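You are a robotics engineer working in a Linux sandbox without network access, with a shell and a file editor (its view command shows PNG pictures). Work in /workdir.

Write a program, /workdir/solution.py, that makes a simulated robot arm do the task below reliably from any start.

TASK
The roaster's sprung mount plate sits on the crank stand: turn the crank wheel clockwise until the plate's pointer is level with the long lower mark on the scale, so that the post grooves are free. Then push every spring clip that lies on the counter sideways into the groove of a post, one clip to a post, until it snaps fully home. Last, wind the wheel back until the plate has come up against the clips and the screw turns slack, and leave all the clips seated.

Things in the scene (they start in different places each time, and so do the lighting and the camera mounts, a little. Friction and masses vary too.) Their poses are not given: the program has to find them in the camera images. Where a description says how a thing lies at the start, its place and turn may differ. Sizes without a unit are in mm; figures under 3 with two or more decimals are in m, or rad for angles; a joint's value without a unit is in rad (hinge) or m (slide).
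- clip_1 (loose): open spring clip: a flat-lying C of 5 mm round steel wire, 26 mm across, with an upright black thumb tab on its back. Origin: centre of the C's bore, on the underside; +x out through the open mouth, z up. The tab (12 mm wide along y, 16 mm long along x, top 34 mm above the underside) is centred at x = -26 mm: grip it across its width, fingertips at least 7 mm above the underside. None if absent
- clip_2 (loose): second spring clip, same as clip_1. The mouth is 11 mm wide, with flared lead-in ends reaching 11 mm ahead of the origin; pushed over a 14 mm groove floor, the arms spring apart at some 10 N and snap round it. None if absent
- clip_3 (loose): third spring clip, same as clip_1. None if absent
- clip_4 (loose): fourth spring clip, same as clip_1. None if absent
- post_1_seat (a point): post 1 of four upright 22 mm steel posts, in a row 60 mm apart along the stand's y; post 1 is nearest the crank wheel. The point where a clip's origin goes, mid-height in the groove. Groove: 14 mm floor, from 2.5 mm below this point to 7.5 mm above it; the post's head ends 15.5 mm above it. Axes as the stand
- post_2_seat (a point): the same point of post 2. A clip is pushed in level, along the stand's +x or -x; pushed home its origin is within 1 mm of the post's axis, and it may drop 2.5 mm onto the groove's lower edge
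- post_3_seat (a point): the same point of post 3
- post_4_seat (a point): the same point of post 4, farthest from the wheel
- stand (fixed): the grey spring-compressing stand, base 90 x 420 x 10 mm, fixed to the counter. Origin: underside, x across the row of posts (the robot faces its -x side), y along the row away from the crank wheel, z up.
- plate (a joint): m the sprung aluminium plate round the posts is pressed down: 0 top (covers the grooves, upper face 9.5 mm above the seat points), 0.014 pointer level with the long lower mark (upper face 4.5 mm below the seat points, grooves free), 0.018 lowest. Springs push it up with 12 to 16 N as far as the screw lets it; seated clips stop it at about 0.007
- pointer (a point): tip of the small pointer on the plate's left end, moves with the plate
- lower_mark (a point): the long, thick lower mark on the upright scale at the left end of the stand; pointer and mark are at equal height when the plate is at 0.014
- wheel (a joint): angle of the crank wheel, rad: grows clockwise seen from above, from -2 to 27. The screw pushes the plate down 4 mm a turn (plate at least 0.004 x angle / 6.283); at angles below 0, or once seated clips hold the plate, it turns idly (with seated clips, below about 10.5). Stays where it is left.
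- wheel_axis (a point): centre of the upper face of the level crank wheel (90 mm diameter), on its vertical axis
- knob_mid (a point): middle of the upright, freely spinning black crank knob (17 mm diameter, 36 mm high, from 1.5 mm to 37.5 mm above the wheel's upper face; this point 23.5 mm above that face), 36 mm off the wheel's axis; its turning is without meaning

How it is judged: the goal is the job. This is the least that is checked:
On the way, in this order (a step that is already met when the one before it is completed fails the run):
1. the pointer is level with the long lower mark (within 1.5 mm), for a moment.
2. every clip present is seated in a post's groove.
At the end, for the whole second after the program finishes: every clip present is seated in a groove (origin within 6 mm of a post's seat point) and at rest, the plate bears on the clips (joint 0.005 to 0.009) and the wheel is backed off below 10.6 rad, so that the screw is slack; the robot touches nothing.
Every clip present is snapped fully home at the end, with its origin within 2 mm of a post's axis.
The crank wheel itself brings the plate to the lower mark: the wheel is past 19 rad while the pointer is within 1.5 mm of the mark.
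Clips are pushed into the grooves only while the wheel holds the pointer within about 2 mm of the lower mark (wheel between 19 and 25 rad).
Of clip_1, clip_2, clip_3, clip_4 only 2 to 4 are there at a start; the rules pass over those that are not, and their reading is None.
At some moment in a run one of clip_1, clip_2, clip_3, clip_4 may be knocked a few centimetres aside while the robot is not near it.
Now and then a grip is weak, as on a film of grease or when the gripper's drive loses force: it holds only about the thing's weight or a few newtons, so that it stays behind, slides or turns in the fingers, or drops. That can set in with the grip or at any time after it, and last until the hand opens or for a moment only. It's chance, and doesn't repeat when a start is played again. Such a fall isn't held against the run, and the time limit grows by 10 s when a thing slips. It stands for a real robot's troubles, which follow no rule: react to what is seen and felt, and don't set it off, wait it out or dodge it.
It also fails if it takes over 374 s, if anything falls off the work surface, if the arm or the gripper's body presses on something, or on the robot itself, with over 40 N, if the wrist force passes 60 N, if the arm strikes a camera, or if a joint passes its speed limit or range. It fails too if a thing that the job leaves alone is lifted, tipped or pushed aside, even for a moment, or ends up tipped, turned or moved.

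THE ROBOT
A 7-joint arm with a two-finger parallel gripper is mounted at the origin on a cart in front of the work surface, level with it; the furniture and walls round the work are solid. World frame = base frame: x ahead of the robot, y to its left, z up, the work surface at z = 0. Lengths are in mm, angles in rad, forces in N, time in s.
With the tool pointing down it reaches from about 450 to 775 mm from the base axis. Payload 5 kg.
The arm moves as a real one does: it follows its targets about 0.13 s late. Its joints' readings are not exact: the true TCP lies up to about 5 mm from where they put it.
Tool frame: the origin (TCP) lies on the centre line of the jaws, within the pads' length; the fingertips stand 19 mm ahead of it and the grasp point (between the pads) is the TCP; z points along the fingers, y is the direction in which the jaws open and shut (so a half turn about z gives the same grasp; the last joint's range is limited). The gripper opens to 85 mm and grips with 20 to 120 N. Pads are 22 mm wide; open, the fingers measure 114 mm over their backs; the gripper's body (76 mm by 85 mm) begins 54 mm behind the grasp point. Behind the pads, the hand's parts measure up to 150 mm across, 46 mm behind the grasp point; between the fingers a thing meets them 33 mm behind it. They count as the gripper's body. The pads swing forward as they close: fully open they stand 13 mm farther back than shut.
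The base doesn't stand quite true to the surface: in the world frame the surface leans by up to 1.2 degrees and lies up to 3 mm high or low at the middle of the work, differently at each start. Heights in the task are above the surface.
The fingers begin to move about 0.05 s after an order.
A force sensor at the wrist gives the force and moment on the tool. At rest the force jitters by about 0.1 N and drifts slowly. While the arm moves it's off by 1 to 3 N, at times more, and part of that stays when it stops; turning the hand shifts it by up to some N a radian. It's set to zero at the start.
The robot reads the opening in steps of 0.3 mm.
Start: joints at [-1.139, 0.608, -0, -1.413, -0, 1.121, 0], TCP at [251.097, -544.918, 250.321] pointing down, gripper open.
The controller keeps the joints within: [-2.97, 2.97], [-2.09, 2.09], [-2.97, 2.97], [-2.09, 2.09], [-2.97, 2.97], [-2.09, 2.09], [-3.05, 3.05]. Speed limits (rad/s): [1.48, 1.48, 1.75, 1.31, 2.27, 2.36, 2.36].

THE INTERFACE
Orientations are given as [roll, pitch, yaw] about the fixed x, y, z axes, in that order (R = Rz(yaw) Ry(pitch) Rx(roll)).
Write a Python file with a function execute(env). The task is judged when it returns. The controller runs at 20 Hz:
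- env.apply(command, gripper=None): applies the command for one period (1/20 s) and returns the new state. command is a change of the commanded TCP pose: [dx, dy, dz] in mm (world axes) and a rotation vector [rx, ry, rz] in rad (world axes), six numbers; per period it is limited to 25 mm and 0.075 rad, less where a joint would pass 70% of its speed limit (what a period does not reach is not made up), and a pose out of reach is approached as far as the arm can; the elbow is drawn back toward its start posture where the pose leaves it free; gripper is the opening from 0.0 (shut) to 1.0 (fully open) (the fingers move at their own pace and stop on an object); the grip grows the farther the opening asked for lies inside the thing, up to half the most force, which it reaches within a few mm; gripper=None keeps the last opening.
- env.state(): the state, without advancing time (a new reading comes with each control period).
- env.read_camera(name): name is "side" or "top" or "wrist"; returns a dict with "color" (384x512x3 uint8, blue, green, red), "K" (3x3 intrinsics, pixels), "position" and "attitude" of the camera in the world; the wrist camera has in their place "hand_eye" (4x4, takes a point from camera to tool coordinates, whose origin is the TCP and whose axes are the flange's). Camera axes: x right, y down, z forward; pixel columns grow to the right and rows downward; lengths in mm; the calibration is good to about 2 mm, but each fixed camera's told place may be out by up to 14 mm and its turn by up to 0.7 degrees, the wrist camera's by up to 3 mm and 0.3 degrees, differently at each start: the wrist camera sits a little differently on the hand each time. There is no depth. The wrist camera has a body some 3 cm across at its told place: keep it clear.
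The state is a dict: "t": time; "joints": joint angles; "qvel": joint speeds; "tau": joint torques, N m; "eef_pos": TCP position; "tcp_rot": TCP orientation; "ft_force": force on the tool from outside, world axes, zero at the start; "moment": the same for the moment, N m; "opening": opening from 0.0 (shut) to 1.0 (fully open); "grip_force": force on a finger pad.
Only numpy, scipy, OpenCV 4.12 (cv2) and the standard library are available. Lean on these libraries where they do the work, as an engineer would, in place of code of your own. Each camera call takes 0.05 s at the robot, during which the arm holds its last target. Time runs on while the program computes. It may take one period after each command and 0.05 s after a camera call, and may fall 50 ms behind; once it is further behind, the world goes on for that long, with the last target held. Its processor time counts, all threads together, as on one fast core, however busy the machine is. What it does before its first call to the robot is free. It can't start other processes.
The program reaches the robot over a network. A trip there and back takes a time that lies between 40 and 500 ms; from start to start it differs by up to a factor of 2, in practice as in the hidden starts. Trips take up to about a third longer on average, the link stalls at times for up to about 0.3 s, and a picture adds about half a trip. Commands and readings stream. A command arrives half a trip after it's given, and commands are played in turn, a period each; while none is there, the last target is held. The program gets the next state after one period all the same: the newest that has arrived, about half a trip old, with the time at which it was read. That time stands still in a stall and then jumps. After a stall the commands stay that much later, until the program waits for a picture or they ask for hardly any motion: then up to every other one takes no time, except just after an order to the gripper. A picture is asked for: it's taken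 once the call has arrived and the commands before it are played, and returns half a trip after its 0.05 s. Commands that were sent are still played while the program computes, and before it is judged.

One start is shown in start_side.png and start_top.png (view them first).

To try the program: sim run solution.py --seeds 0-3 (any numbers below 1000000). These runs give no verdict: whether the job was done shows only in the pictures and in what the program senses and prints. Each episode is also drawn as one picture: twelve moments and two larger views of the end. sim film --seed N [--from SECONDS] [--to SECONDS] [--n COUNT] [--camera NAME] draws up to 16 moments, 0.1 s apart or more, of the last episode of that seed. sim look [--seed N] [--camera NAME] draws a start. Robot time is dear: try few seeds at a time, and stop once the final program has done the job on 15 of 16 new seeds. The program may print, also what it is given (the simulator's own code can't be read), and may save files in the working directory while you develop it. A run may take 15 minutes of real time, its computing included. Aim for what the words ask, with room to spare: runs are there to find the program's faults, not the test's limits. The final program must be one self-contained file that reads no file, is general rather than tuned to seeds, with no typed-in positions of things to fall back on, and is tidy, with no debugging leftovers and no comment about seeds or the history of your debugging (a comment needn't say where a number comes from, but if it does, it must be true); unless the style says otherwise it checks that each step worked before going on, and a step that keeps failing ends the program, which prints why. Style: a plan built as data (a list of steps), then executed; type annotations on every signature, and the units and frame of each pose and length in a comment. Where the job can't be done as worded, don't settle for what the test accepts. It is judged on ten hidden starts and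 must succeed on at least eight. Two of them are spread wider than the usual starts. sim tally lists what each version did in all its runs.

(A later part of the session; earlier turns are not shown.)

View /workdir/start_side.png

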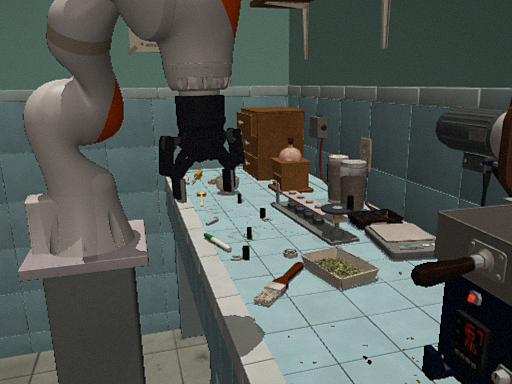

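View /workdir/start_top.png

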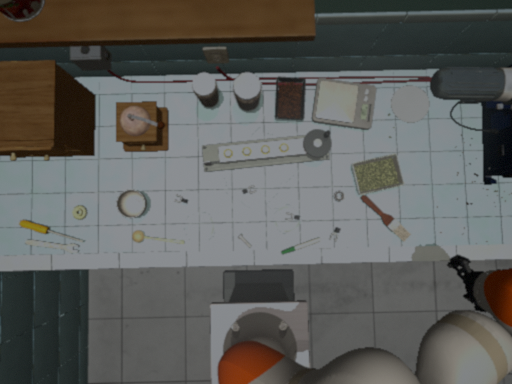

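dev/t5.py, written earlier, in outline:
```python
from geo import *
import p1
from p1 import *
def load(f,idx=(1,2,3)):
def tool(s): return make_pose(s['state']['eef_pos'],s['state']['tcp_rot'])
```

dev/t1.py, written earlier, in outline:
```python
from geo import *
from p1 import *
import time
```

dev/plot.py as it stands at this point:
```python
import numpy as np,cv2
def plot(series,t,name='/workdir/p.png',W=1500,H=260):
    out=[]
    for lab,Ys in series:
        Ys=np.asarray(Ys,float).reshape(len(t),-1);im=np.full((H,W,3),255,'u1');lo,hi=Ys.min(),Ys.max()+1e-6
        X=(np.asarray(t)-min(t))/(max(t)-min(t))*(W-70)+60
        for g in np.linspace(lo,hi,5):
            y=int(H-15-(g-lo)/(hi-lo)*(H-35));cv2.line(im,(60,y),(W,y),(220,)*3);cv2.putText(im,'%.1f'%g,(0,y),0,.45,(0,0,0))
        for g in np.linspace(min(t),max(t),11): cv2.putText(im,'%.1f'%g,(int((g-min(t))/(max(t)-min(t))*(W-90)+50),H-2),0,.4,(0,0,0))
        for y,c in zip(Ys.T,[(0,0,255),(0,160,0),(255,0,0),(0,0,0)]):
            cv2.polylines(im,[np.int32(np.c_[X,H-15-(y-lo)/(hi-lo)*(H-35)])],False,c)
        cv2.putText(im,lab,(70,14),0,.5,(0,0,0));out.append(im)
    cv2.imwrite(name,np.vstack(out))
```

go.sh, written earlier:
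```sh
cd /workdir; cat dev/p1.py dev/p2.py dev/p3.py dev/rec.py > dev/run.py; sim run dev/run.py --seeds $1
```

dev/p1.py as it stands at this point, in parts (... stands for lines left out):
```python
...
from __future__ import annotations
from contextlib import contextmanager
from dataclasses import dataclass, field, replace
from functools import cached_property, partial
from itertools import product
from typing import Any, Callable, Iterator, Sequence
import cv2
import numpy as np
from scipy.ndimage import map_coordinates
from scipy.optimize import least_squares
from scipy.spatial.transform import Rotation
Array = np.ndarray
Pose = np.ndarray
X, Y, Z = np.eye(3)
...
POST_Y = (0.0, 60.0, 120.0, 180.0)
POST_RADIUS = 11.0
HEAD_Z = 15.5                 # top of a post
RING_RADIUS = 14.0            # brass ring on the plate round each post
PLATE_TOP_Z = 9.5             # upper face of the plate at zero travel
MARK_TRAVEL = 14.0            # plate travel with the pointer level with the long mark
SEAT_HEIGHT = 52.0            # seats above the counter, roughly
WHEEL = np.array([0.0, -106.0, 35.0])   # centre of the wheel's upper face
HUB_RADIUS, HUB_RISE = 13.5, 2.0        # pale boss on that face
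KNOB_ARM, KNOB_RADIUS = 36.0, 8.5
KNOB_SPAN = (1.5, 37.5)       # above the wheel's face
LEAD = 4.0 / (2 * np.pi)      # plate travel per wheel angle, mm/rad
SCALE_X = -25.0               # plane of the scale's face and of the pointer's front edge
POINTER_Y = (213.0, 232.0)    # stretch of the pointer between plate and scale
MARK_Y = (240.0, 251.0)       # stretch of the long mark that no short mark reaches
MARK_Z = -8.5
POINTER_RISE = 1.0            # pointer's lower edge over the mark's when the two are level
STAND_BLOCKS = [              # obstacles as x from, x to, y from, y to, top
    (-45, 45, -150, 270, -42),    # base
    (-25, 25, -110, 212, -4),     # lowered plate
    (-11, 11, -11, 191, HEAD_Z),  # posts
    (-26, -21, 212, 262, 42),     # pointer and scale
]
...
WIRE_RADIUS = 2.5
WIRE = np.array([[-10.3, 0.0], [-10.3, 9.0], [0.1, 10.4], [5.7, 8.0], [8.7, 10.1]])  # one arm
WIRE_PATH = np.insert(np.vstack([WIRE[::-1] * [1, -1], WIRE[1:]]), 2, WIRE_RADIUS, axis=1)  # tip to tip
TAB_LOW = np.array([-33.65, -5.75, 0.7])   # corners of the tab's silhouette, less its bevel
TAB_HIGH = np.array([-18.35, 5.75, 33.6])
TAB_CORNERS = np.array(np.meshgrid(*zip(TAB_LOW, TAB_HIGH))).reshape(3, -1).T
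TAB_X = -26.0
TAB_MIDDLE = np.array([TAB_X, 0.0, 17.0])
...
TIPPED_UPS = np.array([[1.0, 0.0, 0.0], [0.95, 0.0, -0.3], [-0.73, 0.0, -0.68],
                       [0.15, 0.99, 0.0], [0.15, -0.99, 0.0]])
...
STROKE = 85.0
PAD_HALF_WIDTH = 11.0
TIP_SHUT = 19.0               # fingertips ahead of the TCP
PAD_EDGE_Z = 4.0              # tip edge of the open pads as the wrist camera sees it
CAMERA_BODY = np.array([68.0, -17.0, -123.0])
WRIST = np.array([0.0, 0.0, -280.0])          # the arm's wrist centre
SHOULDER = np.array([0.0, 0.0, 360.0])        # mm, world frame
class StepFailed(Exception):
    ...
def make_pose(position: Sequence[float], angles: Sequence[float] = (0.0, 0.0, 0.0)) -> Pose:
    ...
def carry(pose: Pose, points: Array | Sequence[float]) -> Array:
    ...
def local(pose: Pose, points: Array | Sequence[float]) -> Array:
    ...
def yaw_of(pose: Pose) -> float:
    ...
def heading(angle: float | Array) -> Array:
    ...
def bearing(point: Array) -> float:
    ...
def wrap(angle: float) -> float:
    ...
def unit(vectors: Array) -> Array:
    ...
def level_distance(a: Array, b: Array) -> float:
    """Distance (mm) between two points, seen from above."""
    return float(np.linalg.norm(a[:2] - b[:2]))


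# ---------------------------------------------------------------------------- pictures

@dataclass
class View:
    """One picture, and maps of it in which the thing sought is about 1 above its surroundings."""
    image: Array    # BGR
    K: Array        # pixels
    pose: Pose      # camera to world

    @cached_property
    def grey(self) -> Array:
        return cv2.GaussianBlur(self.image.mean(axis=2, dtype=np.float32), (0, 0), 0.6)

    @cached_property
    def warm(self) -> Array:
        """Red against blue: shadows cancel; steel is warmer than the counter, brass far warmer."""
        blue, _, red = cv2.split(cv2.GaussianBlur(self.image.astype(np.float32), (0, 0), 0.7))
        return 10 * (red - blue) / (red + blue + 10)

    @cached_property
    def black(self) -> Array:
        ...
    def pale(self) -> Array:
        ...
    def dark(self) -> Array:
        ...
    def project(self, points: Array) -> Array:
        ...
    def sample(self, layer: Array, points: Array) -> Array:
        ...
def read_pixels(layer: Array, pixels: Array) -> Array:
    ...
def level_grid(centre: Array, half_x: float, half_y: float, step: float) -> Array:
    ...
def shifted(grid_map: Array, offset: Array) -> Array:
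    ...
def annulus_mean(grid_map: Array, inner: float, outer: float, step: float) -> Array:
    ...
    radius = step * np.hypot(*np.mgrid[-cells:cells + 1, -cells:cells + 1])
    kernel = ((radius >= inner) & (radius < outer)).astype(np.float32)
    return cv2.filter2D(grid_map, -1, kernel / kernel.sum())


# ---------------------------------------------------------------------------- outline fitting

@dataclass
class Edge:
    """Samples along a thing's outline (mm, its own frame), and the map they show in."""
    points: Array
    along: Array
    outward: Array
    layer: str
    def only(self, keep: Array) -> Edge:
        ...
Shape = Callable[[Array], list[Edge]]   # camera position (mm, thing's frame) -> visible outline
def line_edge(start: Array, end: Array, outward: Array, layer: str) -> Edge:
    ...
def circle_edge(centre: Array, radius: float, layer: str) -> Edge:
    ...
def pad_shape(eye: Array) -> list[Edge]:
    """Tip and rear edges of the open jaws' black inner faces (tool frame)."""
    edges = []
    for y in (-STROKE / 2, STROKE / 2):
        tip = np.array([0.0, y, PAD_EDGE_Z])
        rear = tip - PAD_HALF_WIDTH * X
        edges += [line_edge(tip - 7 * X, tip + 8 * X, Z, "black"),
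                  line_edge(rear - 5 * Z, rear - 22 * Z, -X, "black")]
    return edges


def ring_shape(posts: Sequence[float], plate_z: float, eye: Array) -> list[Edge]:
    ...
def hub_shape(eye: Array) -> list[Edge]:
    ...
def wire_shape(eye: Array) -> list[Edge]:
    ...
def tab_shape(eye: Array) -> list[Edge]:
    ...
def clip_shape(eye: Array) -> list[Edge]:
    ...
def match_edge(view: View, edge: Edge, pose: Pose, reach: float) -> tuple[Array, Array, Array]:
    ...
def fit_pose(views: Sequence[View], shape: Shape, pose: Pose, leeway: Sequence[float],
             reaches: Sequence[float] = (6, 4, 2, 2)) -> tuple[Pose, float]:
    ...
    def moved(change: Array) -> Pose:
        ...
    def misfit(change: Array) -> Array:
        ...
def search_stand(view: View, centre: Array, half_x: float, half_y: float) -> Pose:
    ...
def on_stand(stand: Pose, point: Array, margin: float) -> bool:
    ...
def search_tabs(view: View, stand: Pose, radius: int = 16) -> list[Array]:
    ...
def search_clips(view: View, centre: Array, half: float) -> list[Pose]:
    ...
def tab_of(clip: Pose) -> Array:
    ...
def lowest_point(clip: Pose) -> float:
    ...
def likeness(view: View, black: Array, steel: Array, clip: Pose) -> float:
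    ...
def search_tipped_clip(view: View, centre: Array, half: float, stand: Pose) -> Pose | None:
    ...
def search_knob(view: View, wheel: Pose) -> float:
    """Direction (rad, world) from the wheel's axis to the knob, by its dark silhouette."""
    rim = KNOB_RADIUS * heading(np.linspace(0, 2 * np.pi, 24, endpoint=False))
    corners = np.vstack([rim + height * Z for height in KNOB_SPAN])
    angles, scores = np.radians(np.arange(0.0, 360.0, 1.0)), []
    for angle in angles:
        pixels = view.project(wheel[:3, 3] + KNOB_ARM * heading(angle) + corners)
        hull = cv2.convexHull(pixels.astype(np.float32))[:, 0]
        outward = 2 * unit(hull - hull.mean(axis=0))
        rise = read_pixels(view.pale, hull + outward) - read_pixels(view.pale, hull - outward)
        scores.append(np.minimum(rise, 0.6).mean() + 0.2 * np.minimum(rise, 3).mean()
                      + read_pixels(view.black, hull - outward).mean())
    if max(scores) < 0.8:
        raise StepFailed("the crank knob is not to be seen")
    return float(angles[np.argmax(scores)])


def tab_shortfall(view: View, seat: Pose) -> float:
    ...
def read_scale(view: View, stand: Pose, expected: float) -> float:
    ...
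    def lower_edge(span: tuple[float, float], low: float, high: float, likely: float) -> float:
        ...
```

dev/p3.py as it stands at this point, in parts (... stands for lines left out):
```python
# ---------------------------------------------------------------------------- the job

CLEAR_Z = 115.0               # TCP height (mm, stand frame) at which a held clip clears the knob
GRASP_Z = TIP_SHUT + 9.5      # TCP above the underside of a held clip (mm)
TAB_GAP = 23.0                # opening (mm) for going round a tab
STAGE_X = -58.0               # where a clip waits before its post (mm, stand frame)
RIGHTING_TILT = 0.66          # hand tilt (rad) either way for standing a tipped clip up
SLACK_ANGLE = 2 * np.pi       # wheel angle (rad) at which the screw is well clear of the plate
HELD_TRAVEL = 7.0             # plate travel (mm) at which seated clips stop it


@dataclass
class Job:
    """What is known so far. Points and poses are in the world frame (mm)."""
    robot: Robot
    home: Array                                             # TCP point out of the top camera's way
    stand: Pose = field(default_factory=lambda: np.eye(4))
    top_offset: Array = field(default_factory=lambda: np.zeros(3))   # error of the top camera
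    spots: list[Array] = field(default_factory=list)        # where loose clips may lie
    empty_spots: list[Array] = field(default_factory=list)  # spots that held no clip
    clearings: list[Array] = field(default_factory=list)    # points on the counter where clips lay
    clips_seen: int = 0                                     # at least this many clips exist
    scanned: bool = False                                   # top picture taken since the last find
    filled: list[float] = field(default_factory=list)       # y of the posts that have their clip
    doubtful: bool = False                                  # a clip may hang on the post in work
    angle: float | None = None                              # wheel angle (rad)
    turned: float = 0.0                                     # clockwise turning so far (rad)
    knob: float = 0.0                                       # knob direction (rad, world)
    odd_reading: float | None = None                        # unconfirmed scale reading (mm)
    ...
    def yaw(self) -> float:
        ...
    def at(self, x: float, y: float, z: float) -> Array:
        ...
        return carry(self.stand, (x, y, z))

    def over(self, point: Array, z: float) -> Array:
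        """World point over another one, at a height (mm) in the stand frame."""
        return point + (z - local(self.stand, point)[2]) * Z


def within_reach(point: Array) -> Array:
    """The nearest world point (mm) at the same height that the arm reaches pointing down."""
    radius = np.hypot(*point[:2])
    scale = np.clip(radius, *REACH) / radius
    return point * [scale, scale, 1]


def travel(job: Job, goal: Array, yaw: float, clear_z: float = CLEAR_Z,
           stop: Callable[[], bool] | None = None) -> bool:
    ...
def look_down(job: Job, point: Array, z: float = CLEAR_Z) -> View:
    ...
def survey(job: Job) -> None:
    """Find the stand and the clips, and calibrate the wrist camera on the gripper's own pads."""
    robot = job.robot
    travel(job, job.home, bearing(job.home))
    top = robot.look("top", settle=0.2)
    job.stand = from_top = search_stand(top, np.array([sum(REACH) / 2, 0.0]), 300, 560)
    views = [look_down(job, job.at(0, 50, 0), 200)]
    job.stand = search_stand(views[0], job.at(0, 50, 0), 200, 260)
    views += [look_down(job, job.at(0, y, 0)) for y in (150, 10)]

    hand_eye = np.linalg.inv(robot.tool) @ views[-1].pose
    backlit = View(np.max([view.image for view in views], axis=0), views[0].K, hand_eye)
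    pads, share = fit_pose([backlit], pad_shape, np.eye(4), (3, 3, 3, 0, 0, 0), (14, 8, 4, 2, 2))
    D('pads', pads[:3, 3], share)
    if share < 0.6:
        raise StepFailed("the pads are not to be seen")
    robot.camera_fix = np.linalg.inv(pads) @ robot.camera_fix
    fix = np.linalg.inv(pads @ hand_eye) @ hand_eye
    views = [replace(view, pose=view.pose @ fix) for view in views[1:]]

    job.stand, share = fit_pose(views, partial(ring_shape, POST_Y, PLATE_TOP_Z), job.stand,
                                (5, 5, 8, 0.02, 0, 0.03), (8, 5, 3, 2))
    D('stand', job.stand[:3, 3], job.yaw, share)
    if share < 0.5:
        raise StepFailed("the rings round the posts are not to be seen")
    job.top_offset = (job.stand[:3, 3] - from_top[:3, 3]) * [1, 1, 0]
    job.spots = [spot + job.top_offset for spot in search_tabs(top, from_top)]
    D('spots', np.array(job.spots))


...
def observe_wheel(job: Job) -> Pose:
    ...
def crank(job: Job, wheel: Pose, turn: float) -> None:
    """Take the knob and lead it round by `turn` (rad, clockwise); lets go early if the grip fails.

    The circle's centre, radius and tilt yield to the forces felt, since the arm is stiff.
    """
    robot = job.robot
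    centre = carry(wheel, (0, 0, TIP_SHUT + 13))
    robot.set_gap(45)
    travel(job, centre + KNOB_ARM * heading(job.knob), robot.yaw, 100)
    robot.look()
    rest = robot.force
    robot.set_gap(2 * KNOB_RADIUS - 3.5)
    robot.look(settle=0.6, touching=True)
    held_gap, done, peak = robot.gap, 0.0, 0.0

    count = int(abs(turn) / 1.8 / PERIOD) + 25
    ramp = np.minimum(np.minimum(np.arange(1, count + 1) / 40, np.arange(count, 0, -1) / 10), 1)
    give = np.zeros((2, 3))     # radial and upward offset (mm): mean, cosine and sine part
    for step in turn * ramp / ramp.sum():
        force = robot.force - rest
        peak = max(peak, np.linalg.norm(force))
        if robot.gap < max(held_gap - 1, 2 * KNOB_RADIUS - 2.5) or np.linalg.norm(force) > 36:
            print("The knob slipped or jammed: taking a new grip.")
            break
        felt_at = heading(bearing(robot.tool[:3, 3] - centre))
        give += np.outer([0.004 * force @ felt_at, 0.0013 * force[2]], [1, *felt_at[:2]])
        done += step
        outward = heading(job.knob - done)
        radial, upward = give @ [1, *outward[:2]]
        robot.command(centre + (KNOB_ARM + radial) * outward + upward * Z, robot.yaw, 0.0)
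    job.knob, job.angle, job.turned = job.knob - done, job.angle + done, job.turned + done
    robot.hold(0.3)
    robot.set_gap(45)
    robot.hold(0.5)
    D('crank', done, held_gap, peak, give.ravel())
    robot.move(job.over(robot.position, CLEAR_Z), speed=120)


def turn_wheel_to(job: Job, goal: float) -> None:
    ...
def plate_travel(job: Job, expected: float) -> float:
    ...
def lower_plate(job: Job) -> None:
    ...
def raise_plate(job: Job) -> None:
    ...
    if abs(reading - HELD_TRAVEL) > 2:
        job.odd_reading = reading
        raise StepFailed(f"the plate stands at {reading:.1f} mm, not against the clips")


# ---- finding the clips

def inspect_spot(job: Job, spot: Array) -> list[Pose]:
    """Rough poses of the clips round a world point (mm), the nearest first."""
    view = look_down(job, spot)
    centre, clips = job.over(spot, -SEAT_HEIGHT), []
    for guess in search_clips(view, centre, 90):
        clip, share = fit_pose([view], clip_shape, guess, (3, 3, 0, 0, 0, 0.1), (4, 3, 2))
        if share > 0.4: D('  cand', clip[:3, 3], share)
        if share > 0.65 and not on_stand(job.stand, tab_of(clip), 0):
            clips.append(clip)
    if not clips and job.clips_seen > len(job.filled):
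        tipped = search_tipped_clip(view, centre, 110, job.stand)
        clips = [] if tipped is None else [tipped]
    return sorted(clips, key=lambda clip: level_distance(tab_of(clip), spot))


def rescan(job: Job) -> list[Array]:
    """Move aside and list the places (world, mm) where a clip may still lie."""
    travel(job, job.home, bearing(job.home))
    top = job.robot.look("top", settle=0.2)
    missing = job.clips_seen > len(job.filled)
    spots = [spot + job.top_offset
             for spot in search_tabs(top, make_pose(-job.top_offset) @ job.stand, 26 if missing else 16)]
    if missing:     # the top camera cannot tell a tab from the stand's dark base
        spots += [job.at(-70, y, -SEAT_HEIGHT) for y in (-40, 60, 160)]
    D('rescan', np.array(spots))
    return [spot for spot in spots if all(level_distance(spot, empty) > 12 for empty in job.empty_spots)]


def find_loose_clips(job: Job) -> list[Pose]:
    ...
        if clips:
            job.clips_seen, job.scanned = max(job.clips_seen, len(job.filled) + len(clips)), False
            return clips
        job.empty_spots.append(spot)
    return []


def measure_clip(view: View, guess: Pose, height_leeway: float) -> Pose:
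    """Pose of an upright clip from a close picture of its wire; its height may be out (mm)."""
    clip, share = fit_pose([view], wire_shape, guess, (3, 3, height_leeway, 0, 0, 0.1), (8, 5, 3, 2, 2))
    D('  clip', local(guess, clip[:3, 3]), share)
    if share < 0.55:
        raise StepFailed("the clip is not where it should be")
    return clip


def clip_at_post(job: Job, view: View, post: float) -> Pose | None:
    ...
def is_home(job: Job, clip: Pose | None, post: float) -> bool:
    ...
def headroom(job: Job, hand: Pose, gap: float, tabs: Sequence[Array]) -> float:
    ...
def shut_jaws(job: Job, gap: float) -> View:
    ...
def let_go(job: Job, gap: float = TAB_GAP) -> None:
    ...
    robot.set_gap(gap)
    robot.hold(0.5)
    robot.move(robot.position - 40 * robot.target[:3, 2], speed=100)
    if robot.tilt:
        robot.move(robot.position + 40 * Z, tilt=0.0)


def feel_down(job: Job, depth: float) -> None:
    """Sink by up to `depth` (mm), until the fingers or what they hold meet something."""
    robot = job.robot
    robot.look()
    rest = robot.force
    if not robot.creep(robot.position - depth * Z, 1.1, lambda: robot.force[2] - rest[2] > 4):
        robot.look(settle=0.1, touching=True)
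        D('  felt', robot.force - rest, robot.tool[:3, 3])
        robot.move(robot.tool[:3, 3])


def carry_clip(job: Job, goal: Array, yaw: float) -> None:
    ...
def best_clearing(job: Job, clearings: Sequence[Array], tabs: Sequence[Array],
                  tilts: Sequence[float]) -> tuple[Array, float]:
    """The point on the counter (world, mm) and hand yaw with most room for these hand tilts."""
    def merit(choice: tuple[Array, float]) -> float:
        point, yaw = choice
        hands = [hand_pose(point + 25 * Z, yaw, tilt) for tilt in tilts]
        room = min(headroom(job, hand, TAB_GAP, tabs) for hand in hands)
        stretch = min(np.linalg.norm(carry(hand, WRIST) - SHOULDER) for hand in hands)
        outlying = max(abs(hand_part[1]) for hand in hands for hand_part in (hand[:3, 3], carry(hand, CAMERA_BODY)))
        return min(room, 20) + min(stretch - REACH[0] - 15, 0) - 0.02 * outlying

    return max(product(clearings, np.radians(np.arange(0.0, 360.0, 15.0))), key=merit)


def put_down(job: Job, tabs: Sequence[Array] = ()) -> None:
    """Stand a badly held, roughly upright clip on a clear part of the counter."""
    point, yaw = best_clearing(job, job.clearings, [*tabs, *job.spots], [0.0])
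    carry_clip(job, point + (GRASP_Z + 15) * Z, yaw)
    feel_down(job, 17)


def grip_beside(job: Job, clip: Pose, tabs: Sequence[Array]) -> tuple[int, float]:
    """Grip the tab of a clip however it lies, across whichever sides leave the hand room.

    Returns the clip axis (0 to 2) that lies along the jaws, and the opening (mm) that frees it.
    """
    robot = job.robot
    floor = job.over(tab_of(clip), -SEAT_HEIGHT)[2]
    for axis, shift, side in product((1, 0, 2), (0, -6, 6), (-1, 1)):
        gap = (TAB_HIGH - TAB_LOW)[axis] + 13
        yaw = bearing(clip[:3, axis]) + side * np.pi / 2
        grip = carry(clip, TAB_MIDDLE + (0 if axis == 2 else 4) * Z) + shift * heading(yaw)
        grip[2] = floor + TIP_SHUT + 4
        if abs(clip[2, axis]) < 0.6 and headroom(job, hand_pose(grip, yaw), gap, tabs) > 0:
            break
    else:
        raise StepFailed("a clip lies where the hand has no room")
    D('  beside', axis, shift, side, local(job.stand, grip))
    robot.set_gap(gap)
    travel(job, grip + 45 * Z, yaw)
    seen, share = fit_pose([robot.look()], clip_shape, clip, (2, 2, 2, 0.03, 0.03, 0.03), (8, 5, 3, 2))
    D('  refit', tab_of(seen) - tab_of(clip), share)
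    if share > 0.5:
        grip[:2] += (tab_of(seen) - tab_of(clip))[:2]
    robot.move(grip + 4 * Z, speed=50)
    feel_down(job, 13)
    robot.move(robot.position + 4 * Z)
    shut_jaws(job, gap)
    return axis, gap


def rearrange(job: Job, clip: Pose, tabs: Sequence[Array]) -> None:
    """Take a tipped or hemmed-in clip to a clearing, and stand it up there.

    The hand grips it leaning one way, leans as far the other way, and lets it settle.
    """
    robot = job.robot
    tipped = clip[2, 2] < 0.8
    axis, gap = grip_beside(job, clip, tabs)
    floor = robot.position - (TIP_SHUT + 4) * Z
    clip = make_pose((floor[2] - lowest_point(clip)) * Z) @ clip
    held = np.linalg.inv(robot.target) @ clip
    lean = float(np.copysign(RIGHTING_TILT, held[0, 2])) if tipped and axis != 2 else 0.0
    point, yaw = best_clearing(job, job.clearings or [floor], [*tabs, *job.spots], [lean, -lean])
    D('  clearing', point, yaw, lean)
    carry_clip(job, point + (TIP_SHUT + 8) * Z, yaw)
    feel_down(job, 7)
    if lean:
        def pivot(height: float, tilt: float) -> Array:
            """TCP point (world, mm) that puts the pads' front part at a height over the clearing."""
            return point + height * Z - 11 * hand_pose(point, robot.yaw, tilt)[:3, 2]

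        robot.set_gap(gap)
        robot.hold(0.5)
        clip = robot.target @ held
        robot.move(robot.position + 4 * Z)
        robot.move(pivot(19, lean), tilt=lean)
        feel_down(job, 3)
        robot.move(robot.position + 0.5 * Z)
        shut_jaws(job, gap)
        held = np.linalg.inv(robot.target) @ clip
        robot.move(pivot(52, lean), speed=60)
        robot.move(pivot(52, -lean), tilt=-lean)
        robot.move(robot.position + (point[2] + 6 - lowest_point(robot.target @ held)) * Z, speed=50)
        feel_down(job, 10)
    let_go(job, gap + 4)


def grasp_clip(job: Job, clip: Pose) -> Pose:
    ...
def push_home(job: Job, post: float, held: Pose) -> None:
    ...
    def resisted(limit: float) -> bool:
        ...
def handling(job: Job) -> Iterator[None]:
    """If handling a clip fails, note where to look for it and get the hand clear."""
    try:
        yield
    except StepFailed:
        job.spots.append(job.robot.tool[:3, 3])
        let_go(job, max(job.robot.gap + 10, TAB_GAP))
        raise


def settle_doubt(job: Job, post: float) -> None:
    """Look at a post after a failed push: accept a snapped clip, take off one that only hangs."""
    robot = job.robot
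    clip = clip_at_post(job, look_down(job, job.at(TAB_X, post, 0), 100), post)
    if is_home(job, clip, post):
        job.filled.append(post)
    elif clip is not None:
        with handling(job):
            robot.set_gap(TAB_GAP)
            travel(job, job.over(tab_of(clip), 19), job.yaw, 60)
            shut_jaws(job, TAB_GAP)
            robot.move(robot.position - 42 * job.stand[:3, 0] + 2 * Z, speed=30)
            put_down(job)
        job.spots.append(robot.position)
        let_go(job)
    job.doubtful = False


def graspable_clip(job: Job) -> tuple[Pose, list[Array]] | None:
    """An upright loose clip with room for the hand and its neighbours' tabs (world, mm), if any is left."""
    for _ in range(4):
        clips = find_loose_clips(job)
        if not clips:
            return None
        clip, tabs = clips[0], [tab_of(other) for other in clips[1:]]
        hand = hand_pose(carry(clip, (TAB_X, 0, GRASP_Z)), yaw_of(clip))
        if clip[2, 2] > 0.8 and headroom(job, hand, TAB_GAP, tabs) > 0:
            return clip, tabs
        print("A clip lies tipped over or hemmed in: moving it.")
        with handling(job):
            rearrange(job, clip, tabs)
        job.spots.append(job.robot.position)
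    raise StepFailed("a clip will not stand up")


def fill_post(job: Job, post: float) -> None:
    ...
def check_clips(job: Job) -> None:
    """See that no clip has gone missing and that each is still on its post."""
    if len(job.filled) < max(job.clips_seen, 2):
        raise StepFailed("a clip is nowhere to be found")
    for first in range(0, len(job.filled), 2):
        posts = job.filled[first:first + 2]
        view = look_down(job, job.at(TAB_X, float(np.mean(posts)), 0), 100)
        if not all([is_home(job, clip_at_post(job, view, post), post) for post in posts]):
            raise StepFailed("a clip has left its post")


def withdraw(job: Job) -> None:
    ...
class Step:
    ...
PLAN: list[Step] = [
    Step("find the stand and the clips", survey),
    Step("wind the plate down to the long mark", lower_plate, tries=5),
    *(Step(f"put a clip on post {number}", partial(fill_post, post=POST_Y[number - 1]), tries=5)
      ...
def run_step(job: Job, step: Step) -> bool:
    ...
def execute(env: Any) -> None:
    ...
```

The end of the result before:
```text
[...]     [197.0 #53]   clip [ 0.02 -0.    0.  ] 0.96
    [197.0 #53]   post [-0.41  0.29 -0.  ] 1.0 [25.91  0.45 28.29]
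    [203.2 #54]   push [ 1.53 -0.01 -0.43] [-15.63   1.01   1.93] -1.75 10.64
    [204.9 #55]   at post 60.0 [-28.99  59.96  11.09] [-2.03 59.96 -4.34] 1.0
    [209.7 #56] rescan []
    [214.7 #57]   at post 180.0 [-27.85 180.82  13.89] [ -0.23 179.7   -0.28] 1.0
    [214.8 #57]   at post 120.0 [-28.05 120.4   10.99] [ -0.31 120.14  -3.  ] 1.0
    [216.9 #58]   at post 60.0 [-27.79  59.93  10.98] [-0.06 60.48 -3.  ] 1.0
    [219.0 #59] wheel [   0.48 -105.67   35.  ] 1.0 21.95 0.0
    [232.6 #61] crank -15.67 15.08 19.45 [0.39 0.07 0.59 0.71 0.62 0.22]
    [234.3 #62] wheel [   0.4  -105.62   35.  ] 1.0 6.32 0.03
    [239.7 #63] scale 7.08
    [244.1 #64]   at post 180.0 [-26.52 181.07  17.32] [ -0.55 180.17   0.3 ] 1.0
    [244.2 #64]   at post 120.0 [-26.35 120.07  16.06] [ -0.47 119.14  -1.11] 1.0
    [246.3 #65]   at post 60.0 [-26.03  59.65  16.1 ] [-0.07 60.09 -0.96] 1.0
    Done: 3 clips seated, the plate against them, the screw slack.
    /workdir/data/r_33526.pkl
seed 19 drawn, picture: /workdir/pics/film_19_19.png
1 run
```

```bash
cd /workdir; cat > dev/t11.py <<'E'
from t5 import *
from t1 import draw
from plot import *
sh,log=pickle.load(open('data/r_33526.pkl','rb'))
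L=log[sh[10]['k']+20:sh[13]['k']+10]
plot([('gap',[l['opening']*85 for l in L]),('grip',[l['grip_force'] for l in L])],[l['t'] for l in L])
c=sh[1];v=View(np.max([sh[i]['color'] for i in (1,2,3)],0),c['K'],c['hand_eye'])
P,q=fit_pose([v],pad_shape,np.eye(4),(3,3,3,0,0,0),(14,8,4,2,2))
im=cv2.resize(v.image,None,fx=3,fy=3,interpolation=cv2.INTER_CUBIC);draw(im,v,pad_shape,P,3);print(np.median(v.grey[-12:,60:-60]),v.grey[280,185],v.grey[290,425],v.grey[265,410])
cv2.imwrite('m.png',np.vstack([im[650:,:1500],cv2.imread('p.png')]))
E
python3 dev/t11.py; sim film --seed 19 --from 142 --to 170 --n 12 --camera side
```

View /workdir/m.png

```text
19.145733 72.89557 14.701133 15.029751
picture: /workdir/pics/part_0_19.png
```

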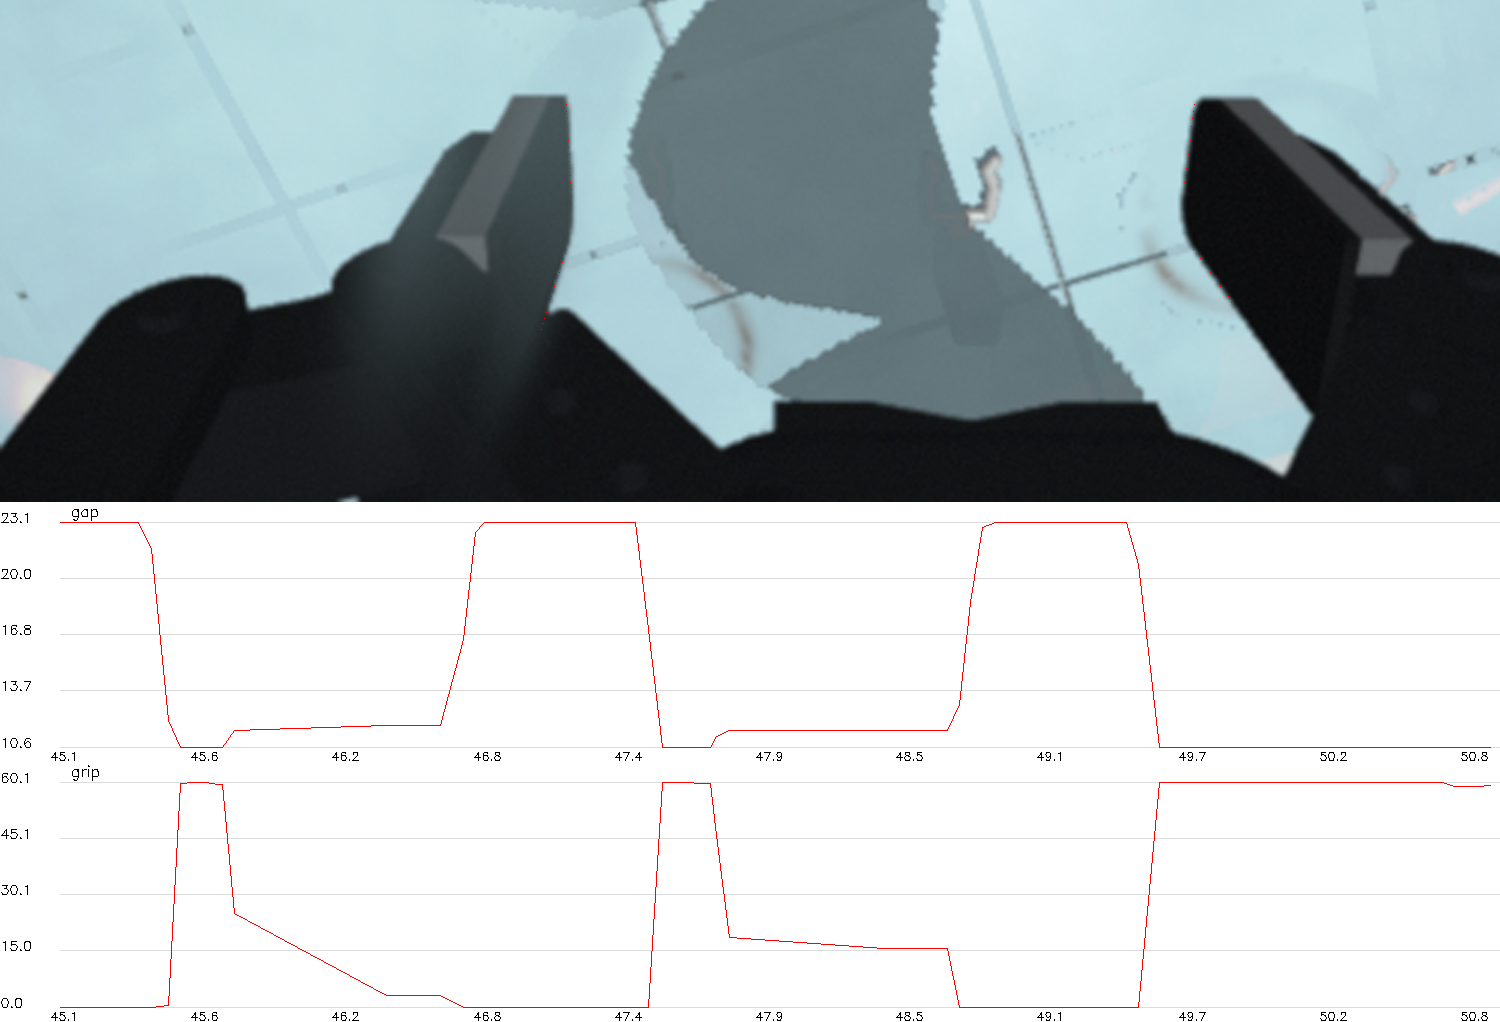

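```bash
cd /workdir; python3 - <<'E'
def rep(s,a,b):
    assert a in s,a
    return s.replace(a,b)
s=open('dev/p1.py').read()
s=s.replace('Z, "black")','Z, "dark")').replace('-X, "black")','-X, "dark")')
a=s.index('    @cached_property\n    def black');b=s.index('    @cached_property\n    def pale');s=s[:a]+s[b:]
s=rep(s,'''        scores.append(np.minimum(rise, 0.6).mean() + 0.2 * np.minimum(rise, 3).mean()
                      + read_pixels(view.black, hull - outward).mean())
    if max(scores) < 0.8:''','''        scores.append(np.minimum(rise, 0.4).mean() + 0.3 * np.minimum(rise, 2).mean())
    D('  knob', max(scores), float(np.roll(scores, 180 - np.argmax(scores))[np.r_[0:160, 200:360]].max()))
    if max(scores) < 0.3:''')
open('dev/p1.py','w').write(s)

s=open('dev/p3.py').read()
s=rep(s,'''@dataclass
class Job:''','''@dataclass(eq=False)
class Spot:
    """A place to look for a loose clip."""
    point: Array              # mm, world
    certain: bool = False     # the hand left or lost a clip here


@dataclass
class Job:''')
s=rep(s,"spots: list[Array] = field(default_factory=list)        # where loose clips may lie","spots: list[Spot] = field(default_factory=list)")
s=rep(s,"    clips_seen: int = 0                                     # at least this many clips exist\n","    lost: int = 0                                           # dropped clips not yet found again\n")
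s=rep(s,'''    job.spots = [spot + job.top_offset for spot in search_tabs(top, from_top)]
    D('spots', np.array(job.spots))''','''    tabs = search_tabs(top, from_top, TAB_SPOT)
    job.spots = [Spot(tab + job.top_offset) for tab in tabs]
    job.empty_spots = [point + job.top_offset for point in search_tabs(top, from_top, LYING_TAB_SPOT)
                       if all(level_distance(point, tab) > 25 for tab in tabs)]
    D('spots', np.array(tabs) + job.top_offset)''')
s=rep(s,"SLACK_ANGLE =","TAB_SPOT, LYING_TAB_SPOT = 16, 26   # radius (mm) that holds a tab seen from above\nSLACK_ANGLE =")
s=rep(s,"def inspect_spot(job: Job, spot: Array) -> list[Pose]:\n    \"\"\"Rough poses of the clips round a world point (mm), the nearest first.\"\"\"\n    view = look_down(job, spot)\n    centre, clips = job.over(spot, -SEAT_HEIGHT), []",
 "def inspect_spot(job: Job, spot: Spot) -> list[Pose]:\n    \"\"\"Rough poses of the clips round a spot, the nearest first.\"\"\"\n    view = look_down(job, spot.point)\n    centre, clips = job.over(spot.point, -SEAT_HEIGHT), []")
s=rep(s,"        if share > 0.65 and not on_stand(job.stand, tab_of(clip), 0):","        if (share > 0.65 and not on_stand(job.stand, tab_of(clip), 0)\n                and all(level_distance(tab_of(clip), tab_of(other)) > 10 for other in clips)):")
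s=rep(s,"if not clips and job.clips_seen > len(job.filled):","if not clips and (spot.certain or job.lost):")
s=rep(s,"level_distance(tab_of(clip), spot))","level_distance(tab_of(clip), centre))")
a=s.index('def rescan');b=s.index('def measure_clip')
s=s[:a]+'''def rescan(job: Job) -> list[Spot]:
    """Move aside and list, from the top camera, the places where a clip may still lie."""
    travel(job, job.home, bearing(job.home))
    top = job.robot.look("top", settle=0.2)
    tabs = search_tabs(top, make_pose(-job.top_offset) @ job.stand, LYING_TAB_SPOT if job.lost else TAB_SPOT)
    points = [tab + job.top_offset for tab in tabs]
    if job.lost:    # the top camera cannot tell a tab from the stand's dark base
        points += [job.at(-70, y, -SEAT_HEIGHT) for y in (-40, 60, 160)]
    D('rescan', np.array(points))
    return [Spot(point) for point in points
            if all(level_distance(point, empty) > 12 for empty in job.empty_spots)]


def find_loose_clips(job: Job) -> list[Pose]:
    """Rough poses of a loose clip and of its neighbours; none once the counter is seen to be clear."""
    while job.spots or not job.scanned:
        if not job.spots:
            job.spots, job.scanned = rescan(job), True
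            continue
        spot = job.spot_nearest(job.robot.position)
        clips = inspect_spot(job, spot)
        if clips:
            job.spots.remove(job.spot_nearest(tab_of(clips[0])))
            if job.scanned:
                job.lost, job.scanned = max(job.lost - 1, 0), False
            return clips
        job.spots.remove(spot)
        if spot.certain:
            job.lost += 1
        else:
            job.empty_spots.append(spot.point)
    return []


'''+s[b:]
s=rep(s,'''

def within_reach''','''
    def spot_nearest(self, point: Array) -> Spot:
        return min(self.spots, key=lambda spot: level_distance(spot.point, point))

    def clip_left_here(self) -> None:
        self.spots.append(Spot(self.robot.tool[:3, 3], certain=True))


def within_reach''')
s=rep(s,"job.spots.append(job.robot.tool[:3, 3])","job.clip_left_here()")
s=rep(s,"        job.spots.append(robot.position)\n","        job.clip_left_here()\n")
s=rep(s,"        job.spots.append(job.robot.position)\n","        job.clip_left_here()\n")
s=rep(s,'''    if is_home(job, clip, post):
        job.filled.append(post)
    elif''','''    if clip is not None:    # not dropped after all
        job.spots = [spot for spot in job.spots if not (spot.certain and on_stand(job.stand, spot.point, 45))]
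    if is_home(job, clip, post):
        job.filled.append(post)
    elif''')
s=rep(s,"if len(job.filled) < max(job.clips_seen, 2):","if job.lost or len(job.filled) < 2:")
s=rep(s,"[*tabs, *job.spots]","tabs")
s=rep(s,'''    def merit(choice''','''    tabs = [*tabs, *(spot.point for spot in job.spots)]

    def merit(choice''')
s=rep(s,'''        return min(room, 20) + min(stretch - REACH[0] - 15, 0) - 0.02 * outlying''','''        spacing = min((level_distance(point, tab) for tab in tabs), default=np.inf)
        return (min(room, 20) + min(stretch - REACH[0] - 15, 0) + min(spacing - 60, 0)
                - 0.02 * outlying - abs(wrap(yaw - job.yaw)))''')
s=rep(s,'''def feel_down(job: Job, depth: float) -> None:
    """Sink by up to `depth` (mm), until the fingers or what they hold meet something."""''','''def feel_down(job: Job, depth: float) -> None:
    """Sink by up to `depth` (mm), until the fingers or the clip in them meet something."""''')
s=rep(s,'''    rest = robot.force
    if not robot.creep(robot.position - depth * Z, 1.1,''','''    rest = robot.force
    lead = 1.1 if robot.state["grip_force"] > 1 else 0.75     # bare fingertips meet things harder
    if not robot.creep(robot.position - depth * Z, lead,''')
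s=rep(s,"    robot.move(grip + 4 * Z, speed=50)\n    feel_down(job, 13)","    robot.move(grip + 3 * Z, speed=50)\n    feel_down(job, 12)")
s=rep(s,'''    travel(job, centre + KNOB_ARM * heading(job.knob), robot.yaw, 100)
''','''    grip = centre + KNOB_ARM * heading(job.knob)
    travel(job, job.over(grip, 105), bearing(centre), 105)
    # Near the base the hand leans outward, to keep the whole circle within reach.
    shortfall = REACH[0] + 15 + KNOB_ARM - np.hypot(*centre[:2])
    robot.move(grip, tilt=float(np.clip(shortfall / np.linalg.norm(WRIST), 0, 0.3)), speed=80)
''')
s=rep(s,"upward * Z, robot.yaw, 0.0)","upward * Z, robot.yaw, robot.tilt)")
s=rep(s,"    robot.hold(0.3)\n    robot.set_gap(45)","    robot.hold(0.3)\n    robot.set_gap(28)")
s=rep(s,"    robot.move(job.over(robot.position, CLEAR_Z), speed=120)\n\n\ndef turn","    robot.move(job.over(robot.position, CLEAR_Z), tilt=0.0, speed=120)\n\n\ndef turn")
open('dev/p3.py','w').write(s)
E
cat > dev/t12.py <<'E'
from t5 import *
import glob
p1.D=lambda *a:print(*a,end='; ')
for f in sorted(glob.glob('data/r_*.pkl')):
    sh,log=pickle.load(open(f,'rb'));c=sh[1]
    P,q=fit_pose([View(np.max([sh[i]['color'] for i in (1,2,3)],0),c['K'],c['hand_eye'])],pad_shape,np.eye(4),(3,3,3,0,0,0),(14,8,4,2,2));print(f,P[:3,3],round(q,2),end='')
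    sh,V,_=load(f[5:-4]);s=search_stand(V[1],np.array([600,0]),250,400)
    s,q=fit_pose([V[2],V[3]],partial(ring_shape,POST_Y,9.5),s,(5,5,8,.02,0,.03),(8,5,3,2))
    for i,c in enumerate(sh):
        if np.linalg.norm(local(s,c['state']['eef_pos'])-[-45,-106,130])<8:
            p1.D=lambda n,a,b:print(' %.2f/%.2f'%(a,b),end='');search_knob(V[i],s@make_pose(WHEEL))
    print()
E
python3 dev/t12.py; bash dev/go.sh 20-21; bash dev/go.sh 30
```

```text
data/r_25943.pkl [0.64 0.46 0.13] 0.97 0.86/0.25 0.85/0.20 0.85/0.20 0.90/0.28
data/r_33526.pkl [-0.49 -0.21  0.94] 0.95 0.75/0.18 0.95/0.24 0.95/0.23 0.87/0.21
data/r_45102.pkl [ 0.74  1.38 -0.31] 0.97 0.88/0.20
data/r_46444.pkl [2.54 1.98 2.05] 0.97 0.95/0.20 0.96/0.22 0.97/0.24 0.96/0.24
data/r_53412.pkl [ 1.49  1.05 -0.96] 0.97 0.94/0.22 0.89/0.21 0.90/0.20 0.97/0.20
data/r_68245.pkl [-1.77  1.65  1.09] 0.98 0.95/0.33 1.00/0.17
data/r_73792.pkl [-0.32  0.19  0.1 ] 0.95 0.91/0.17 0.96/0.22
data/r_74369.pkl [-0.98  2.25  0.25] 1.0 0.85/0.23 0.86/0.26
data/r_76997.pkl [1.19 1.35 3.41] 0.95 0.89/0.15 0.80/0.15 0.81/0.15 0.87/0.15
data/r_78786.pkl [ 0.52  2.22 -1.2 ] 0.98 0.95/0.16 0.89/0.15 0.90/0.15 1.00/0.18
data/r_83624.pkl [-0.61 -0.74  0.65] 0.97 0.70/0.16 0.77/0.15
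data/r_94361.pkl [0.4  2.49 0.22] 0.98 0.77/0.15 0.81/0.15
seed 20: ran (75.54 s, 0.68 s of it while the program computed)
  peaks (forces smoothed over 0.04 s; joint_speed as a share of its limit): {'wrist_N': 18.52, 'joint_speed': 0.49}
  printed:
    [9.0 #3] pads [ 0.68  1.45 -0.11] 0.97
    [9.0 #3] stand [505.43  69.15  53.04] 0.07 0.94
    [9.1 #3] spots [[ 377.93  185.15   20.  ]
     [ 385.93 -170.85   20.  ]
     [ 429.93 -106.85   20.  ]]
    [10.7 #4]   knob 0.79 0.35
    [10.7 #4] wheel [  -0.46 -106.06   35.  ] 1.0 -0.29 -0.37
    [28.1 #6] crank 22.29 15.37 18.45 [ 0.38 -0.33  0.52 -0.2   0.64 -0.33]
    [29.9 #7]   knob 0.8 0.32
    [29.9 #7] wheel [  -0.53 -105.96   35.  ] 1.0 21.99 0.0
    wind the plate down to the long mark, try 1 of 5: the pointer or the mark is not to be seen
    [39.6 #9]   knob 0.8 0.3
    [39.6 #9] wheel [  -0.66 -105.67   35.  ] 1.0 21.99 0.0
    wind the plate down to the long mark, try 2 of 5: the pointer or the mark is not to be seen
    [48.9 #11]   knob 0.81 0.32
    [48.9 #11] wheel [  -0.72 -105.56   35.  ] 1.0 21.99 0.0
    wind the plate down to the long mark, try 3 of 5: the pointer or the mark is not to be seen
    [58.3 #13]   knob 0.8 0.31
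    [58.3 #13] wheel [  -0.72 -105.63   35.  ] 1.0 21.99 0.0
    wind the plate down to the long mark, try 4 of 5: the pointer or the mark is not to be seen
    [67.7 #15]   knob 0.81 0.31
    [67.7 #15] wheel [  -0.73 -105.6    35.  ] 1.0 21.99 0.0
    wind the plate down to the long mark, try 5 of 5: the pointer or the mark is not to be seen
    Stopped: could not wind the plate down to the long mark.
    /workdir/data/r_4812.pkl
seed 21: ran (171.67 s, 3.08 s of it while the program computed)
  peaks (forces smoothed over 0.04 s; joint_speed as a share of its limit): {'wrist_N': 19.18, 'joint_speed': 0.48}
  printed:
    [8.3 #3] pads [ 1.44  1.37 -0.01] 0.95
    [8.3 #3] stand [ 477.12 -142.27   56.85] -0.71 0.94
    [8.3 #3] spots [[ 451.62  211.73   20.  ]
     [ 505.62 -274.27   20.  ]
     [ 523.62   87.73   20.  ]
     [ 525.62  141.73   20.  ]]
    [10.4 #4]   knob 0.95 0.21
    [10.4 #4] wheel [   0.5  -105.94   35.  ] 1.0 0.38 1.08
    [27.7 #6] crank 21.62 15.08 18.18 [ 0.37  0.25  0.16  0.09 -0.39 -0.33]
    [29.4 #7]   knob 0.92 0.23
    [29.4 #7] wheel [   0.42 -105.83   35.  ] 1.0 22.0 0.01
    [35.1 #8] scale 14.31
    [39.9 #9]   cand [517.42  58.3    0.6 ] 0.97
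    [39.9 #9]   cand [525.61 163.02   0.6 ] 0.97
    [42.9 #10]   clip [-1.81  0.63 -0.64] 0.94
    [45.3 #11]   grip 10.94 59.88 [-0.73 -0.55  8.57] [522.93  85.62  28.63]
    [45.3 #11]   clip [ 0.09 -0.48  0.73] 0.96
    [48.1 #12]   clip [-0.08  0.11  0.  ] 0.95
    [48.1 #12]   post [-0.69  0.94  0.  ] 0.93 [26.14  0.57 27.94]
    [56.0 #13]   push [ 1.2  -0.07 -0.36] [-16.92   0.77   2.27] -1.25 10.94
    [57.7 #14]   at post 180.0 [-28.72 181.12  13.13] [ -2.17 180.55  -3.  ] 1.0
    [61.0 #15]   cand [538.45 128.68  -0.33] 0.97
    [61.0 #15]   cand [433.57 227.21  -0.33] 0.98
    [67.1 #16]   clip [-2.59 -0.21  0.54] 0.96
    [69.3 #17]   grip 10.94 59.58 [-1.18  0.26  7.13] [566.62 133.97  28.88]
    [69.3 #17]   clip [ 0.2  -0.43  0.69] 0.96
    [75.1 #18]   clip [-0.15  0.01 -0.  ] 0.93
    [75.1 #18]   post [-1.23  1.02 -0.  ] 0.96 [26.28  0.39 27.97]
    [82.3 #19]   push [ 1.8  -0.18 -0.33] [-13.17   0.48   1.96] -2.0 10.94
    [84.0 #20]   at post 120.0 [-28.39 120.69  13.07] [ -1.8  120.55  -3.  ] 1.0
    [87.4 #21]   cand [ 489.33 -295.88    6.87] 0.98
    [91.2 #22]   clip [-2.52 -0.26 -2.84] 0.96
    [93.5 #23]   grip 10.94 59.49 [-0.66 -0.05  8.34] [ 508.76 -274.96   32.73]
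    [93.5 #23]   clip [ 0.2  -0.39  0.91] 0.95
    [98.1 #24]   clip [-0.06  0.04 -0.  ] 0.86
    [98.1 #24]   post [-0.31  0.78 -0.  ] 0.93 [26.24  0.51 27.79]
    [105.6 #25]   push [ 1.16 -0.18 -0.35] [-17.22   0.36   4.25] -1.5 10.94
    [107.3 #26]   at post 60.0 [-28.06  60.6   13.07] [-1.47 60.62 -3.  ] 1.0
    [111.4 #27]   cand [434.61 226.35  -0.44] 0.96
    [116.5 #28]   clip [-2.82 -2.02  0.93] 0.96
    [118.9 #29]   grip 10.94 59.95 [-1.79 -0.26  8.93] [454.05 205.02  29.13]
    [118.9 #29]   clip [ 0.53 -0.25  1.08] 0.96
    [123.6 #30]   clip [-0.15 -0.09  0.  ] 0.95
    [123.6 #30]   post [-0.93  0.96 -0.  ] 0.96 [26.53  0.22 27.56]
    [131.0 #31]   push [ 1.75 -0.13 -0.29] [-12.9    0.21   2.79] -2.0 10.94
    [132.7 #32]   at post 0.0 [-27.73  -0.41  13.08] [-1.17  0.39 -3.  ] 1.0
    [135.7 #33]   at post 180.0 [-28.26 181.22  11.41] [ -0.77 180.09  -3.  ] 0.99
    [135.8 #33]   at post 120.0 [-28.17 120.07  11.29] [ -0.6 121.   -3. ] 1.0
    [138.1 #34]   at post 60.0 [-27.81  60.3   11.32] [-0.25 59.54 -3.  ] 1.0
    [138.1 #34]   at post 0.0 [-27.69  -1.07  11.12] [-0.07  0.68 -3.  ] 1.0
    [140.2 #35]   knob 0.91 0.23
    [140.2 #35] wheel [   0.47 -105.84   35.  ] 1.0 22.0 0.0
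    [154.2 #37] crank -15.72 15.08 19.22 [ 0.65  0.08  0.15  0.16 -0.41 -0.51]
    [156.0 #38]   knob 0.94 0.22
    [156.0 #38] wheel [   0.4 -105.8   35. ] 1.0 6.27 -0.01
    [161.7 #39] scale 7.31
    [166.3 #40]   at post 180.0 [-26.24 181.3   18.57] [ -0.49 180.26   1.22] 1.0
    [166.4 #40]   at post 120.0 [-26.01 119.83  17.01] [ -0.02 119.45   0.  ] 0.99
    [168.6 #41]   at post 60.0 [-25.79  60.66  18.23] [ 0.05 59.64  1.03] 1.0
    [168.7 #41]   at post 0.0 [-25.3   -0.98  17.98] [ 0.7  -0.83  0.98] 0.95
    Done: 4 clips seated, the plate against them, the screw slack.
    /workdir/data/r_32326.pkl
seed 20 drawn, picture: /workdir/pics/film_21_20.png
seed 21 drawn, picture: /workdir/pics/film_21_21.png
2 run
seed 30: ran (148.05 s, 2.43 s of it while the program computed)
  peaks (forces smoothed over 0.04 s; joint_speed as a share of its limit): {'wrist_N': 25.92, 'joint_speed': 0.64}
  printed:
    [8.8 #3] pads [-1.16  1.37  2.21] 0.98
    [8.8 #3] stand [ 626.44 -111.49   54.89] -0.09 0.96
    [8.8 #3] spots [[ 394.94  -73.49   20.  ]
     [ 480.94 -119.49   20.  ]
     [ 568.94  278.51   20.  ]]
    [10.7 #4]   knob 0.96 0.24
    [10.7 #4] wheel [  -0.57 -105.92   35.  ] 1.0 0.87 0.96
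    [27.6 #6] crank 21.12 15.37 21.96 [ 0.39  0.01  0.42 -0.48  0.78 -0.28]
    [29.5 #7]   knob 0.9 0.18
    [29.5 #7] wheel [  -0.59 -105.85   35.  ] 1.0 21.99 -0.01
    [35.0 #8] scale 14.11
    [39.5 #9]   cand [546.5  276.29   2.59] 0.96
    [39.6 #9]   cand [681.36 301.71   2.59] 0.6
    [45.1 #10]   clip [-1.61  0.71 -3.45] 0.96
    [47.5 #11]   grip 10.64 59.75 [-0.77  0.73  4.18] [573.33 283.14  27.78]
    [47.5 #11]   clip [-0.03 -0.28  0.45] 0.96
    [52.9 #12]   clip [-0.23 -0.11 -0.  ] 0.96
    [52.9 #12]   post [-0.86  0.7   0.  ] 1.0 [26.04  0.2  28.19]
    [60.5 #13]   push [ 1.68  0.   -0.42] [-14.08  -0.69   2.44] -2.0 10.64
    [62.2 #14]   at post 180.0 [-28.79 179.61  11.47] [ -2.06 180.38  -4.35] 1.0
    [65.8 #15]   cand [ 487.85 -148.81    3.49] 0.98
    [65.8 #15]   cand [422.34 -80.16   3.49] 0.97
    [69.3 #16]   clip [-1.26 -0.1  -3.05] 0.96
    [71.6 #17]   grip 10.64 60.01 [-1.94  0.67 10.01] [ 482.63 -122.11   29.11]
    [71.6 #17]   clip [ 0.05 -0.26  0.77] 0.96
    [74.8 #18]   clip [-0.15 -0.03  0.  ] 0.96
    [74.8 #18]   post [-0.16  0.17 -0.  ] 1.0 [25.99  0.33 27.91]
    [82.1 #19]   push [ 1.04 -0.02 -0.49] [-15.58   0.61   1.38] -1.75 10.64
    [83.8 #20]   at post 120.0 [-28.57 120.71  10.89] [ -0.79 120.3   -3.  ] 0.92
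    [87.3 #21]   cand [422.13 -79.79   3.41] 0.98
    [89.9 #22]   clip [-1.37 -0.35 -4.18] 0.96
    [92.2 #23]   grip 10.64 59.62 [-2.37 -0.1  13.36] [400.7  -76.69  27.33]
    [92.2 #23]   clip [-0.1  -0.42  0.26] 0.96
    [94.7 #24]   clip [-0.02 -0.08  0.  ] 0.96
    [94.7 #24]   post [-0.    0.15 -0.  ] 1.0 [20.37  0.26 27.7 ]
    [101.5 #25]   push [ 0.8  -0.06 -0.43] [-16.7   -0.84   4.59] -1.5 10.64
    [103.4 #26]   at post 60.0 [-28.55  60.57  10.89] [-0.77 59.87 -3.  ] 0.92
    [108.0 #27] rescan []
    [112.6 #28]   at post 180.0 [-27.84 179.84  11.26] [ -0.17 180.    -2.85] 1.0
    [112.6 #28]   at post 120.0 [-27.97 120.66  10.74] [ -0.11 120.9   -3.  ] 1.0
    [114.8 #29]   at post 60.0 [-27.71  60.85  10.84] [ 0.1  60.52 -3.  ] 1.0
    [117.0 #30]   knob 0.9 0.18
    [117.0 #30] wheel [  -0.52 -105.82   35.  ] 1.0 21.99 0.0
    [130.9 #32] crank -15.7 15.37 26.73 [ 0.29 -0.13  0.29  0.91  0.64 -0.55]
    [132.8 #33]   knob 0.91 0.43
    [132.8 #33] wheel [  -0.51 -105.79   35.  ] 1.0 6.29 0.01
    [138.2 #34] scale 7.21
    [142.8 #35]   at post 180.0 [-26.24 180.23  16.99] [ -0.28 180.34  -0.07] 1.0
    [142.9 #35]   at post 120.0 [-26.24 120.46  15.9 ] [ -0.27 119.73  -1.13] 1.0
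    [145.1 #36]   at post 60.0 [-25.86  60.85  16.73] [ 0.15 60.77 -0.25] 1.0
    Done: 3 clips seated, the plate against them, the screw slack.
    /workdir/data/r_24548.pkl
seed 30 drawn, picture: /workdir/pics/film_22_30.png
1 run
```

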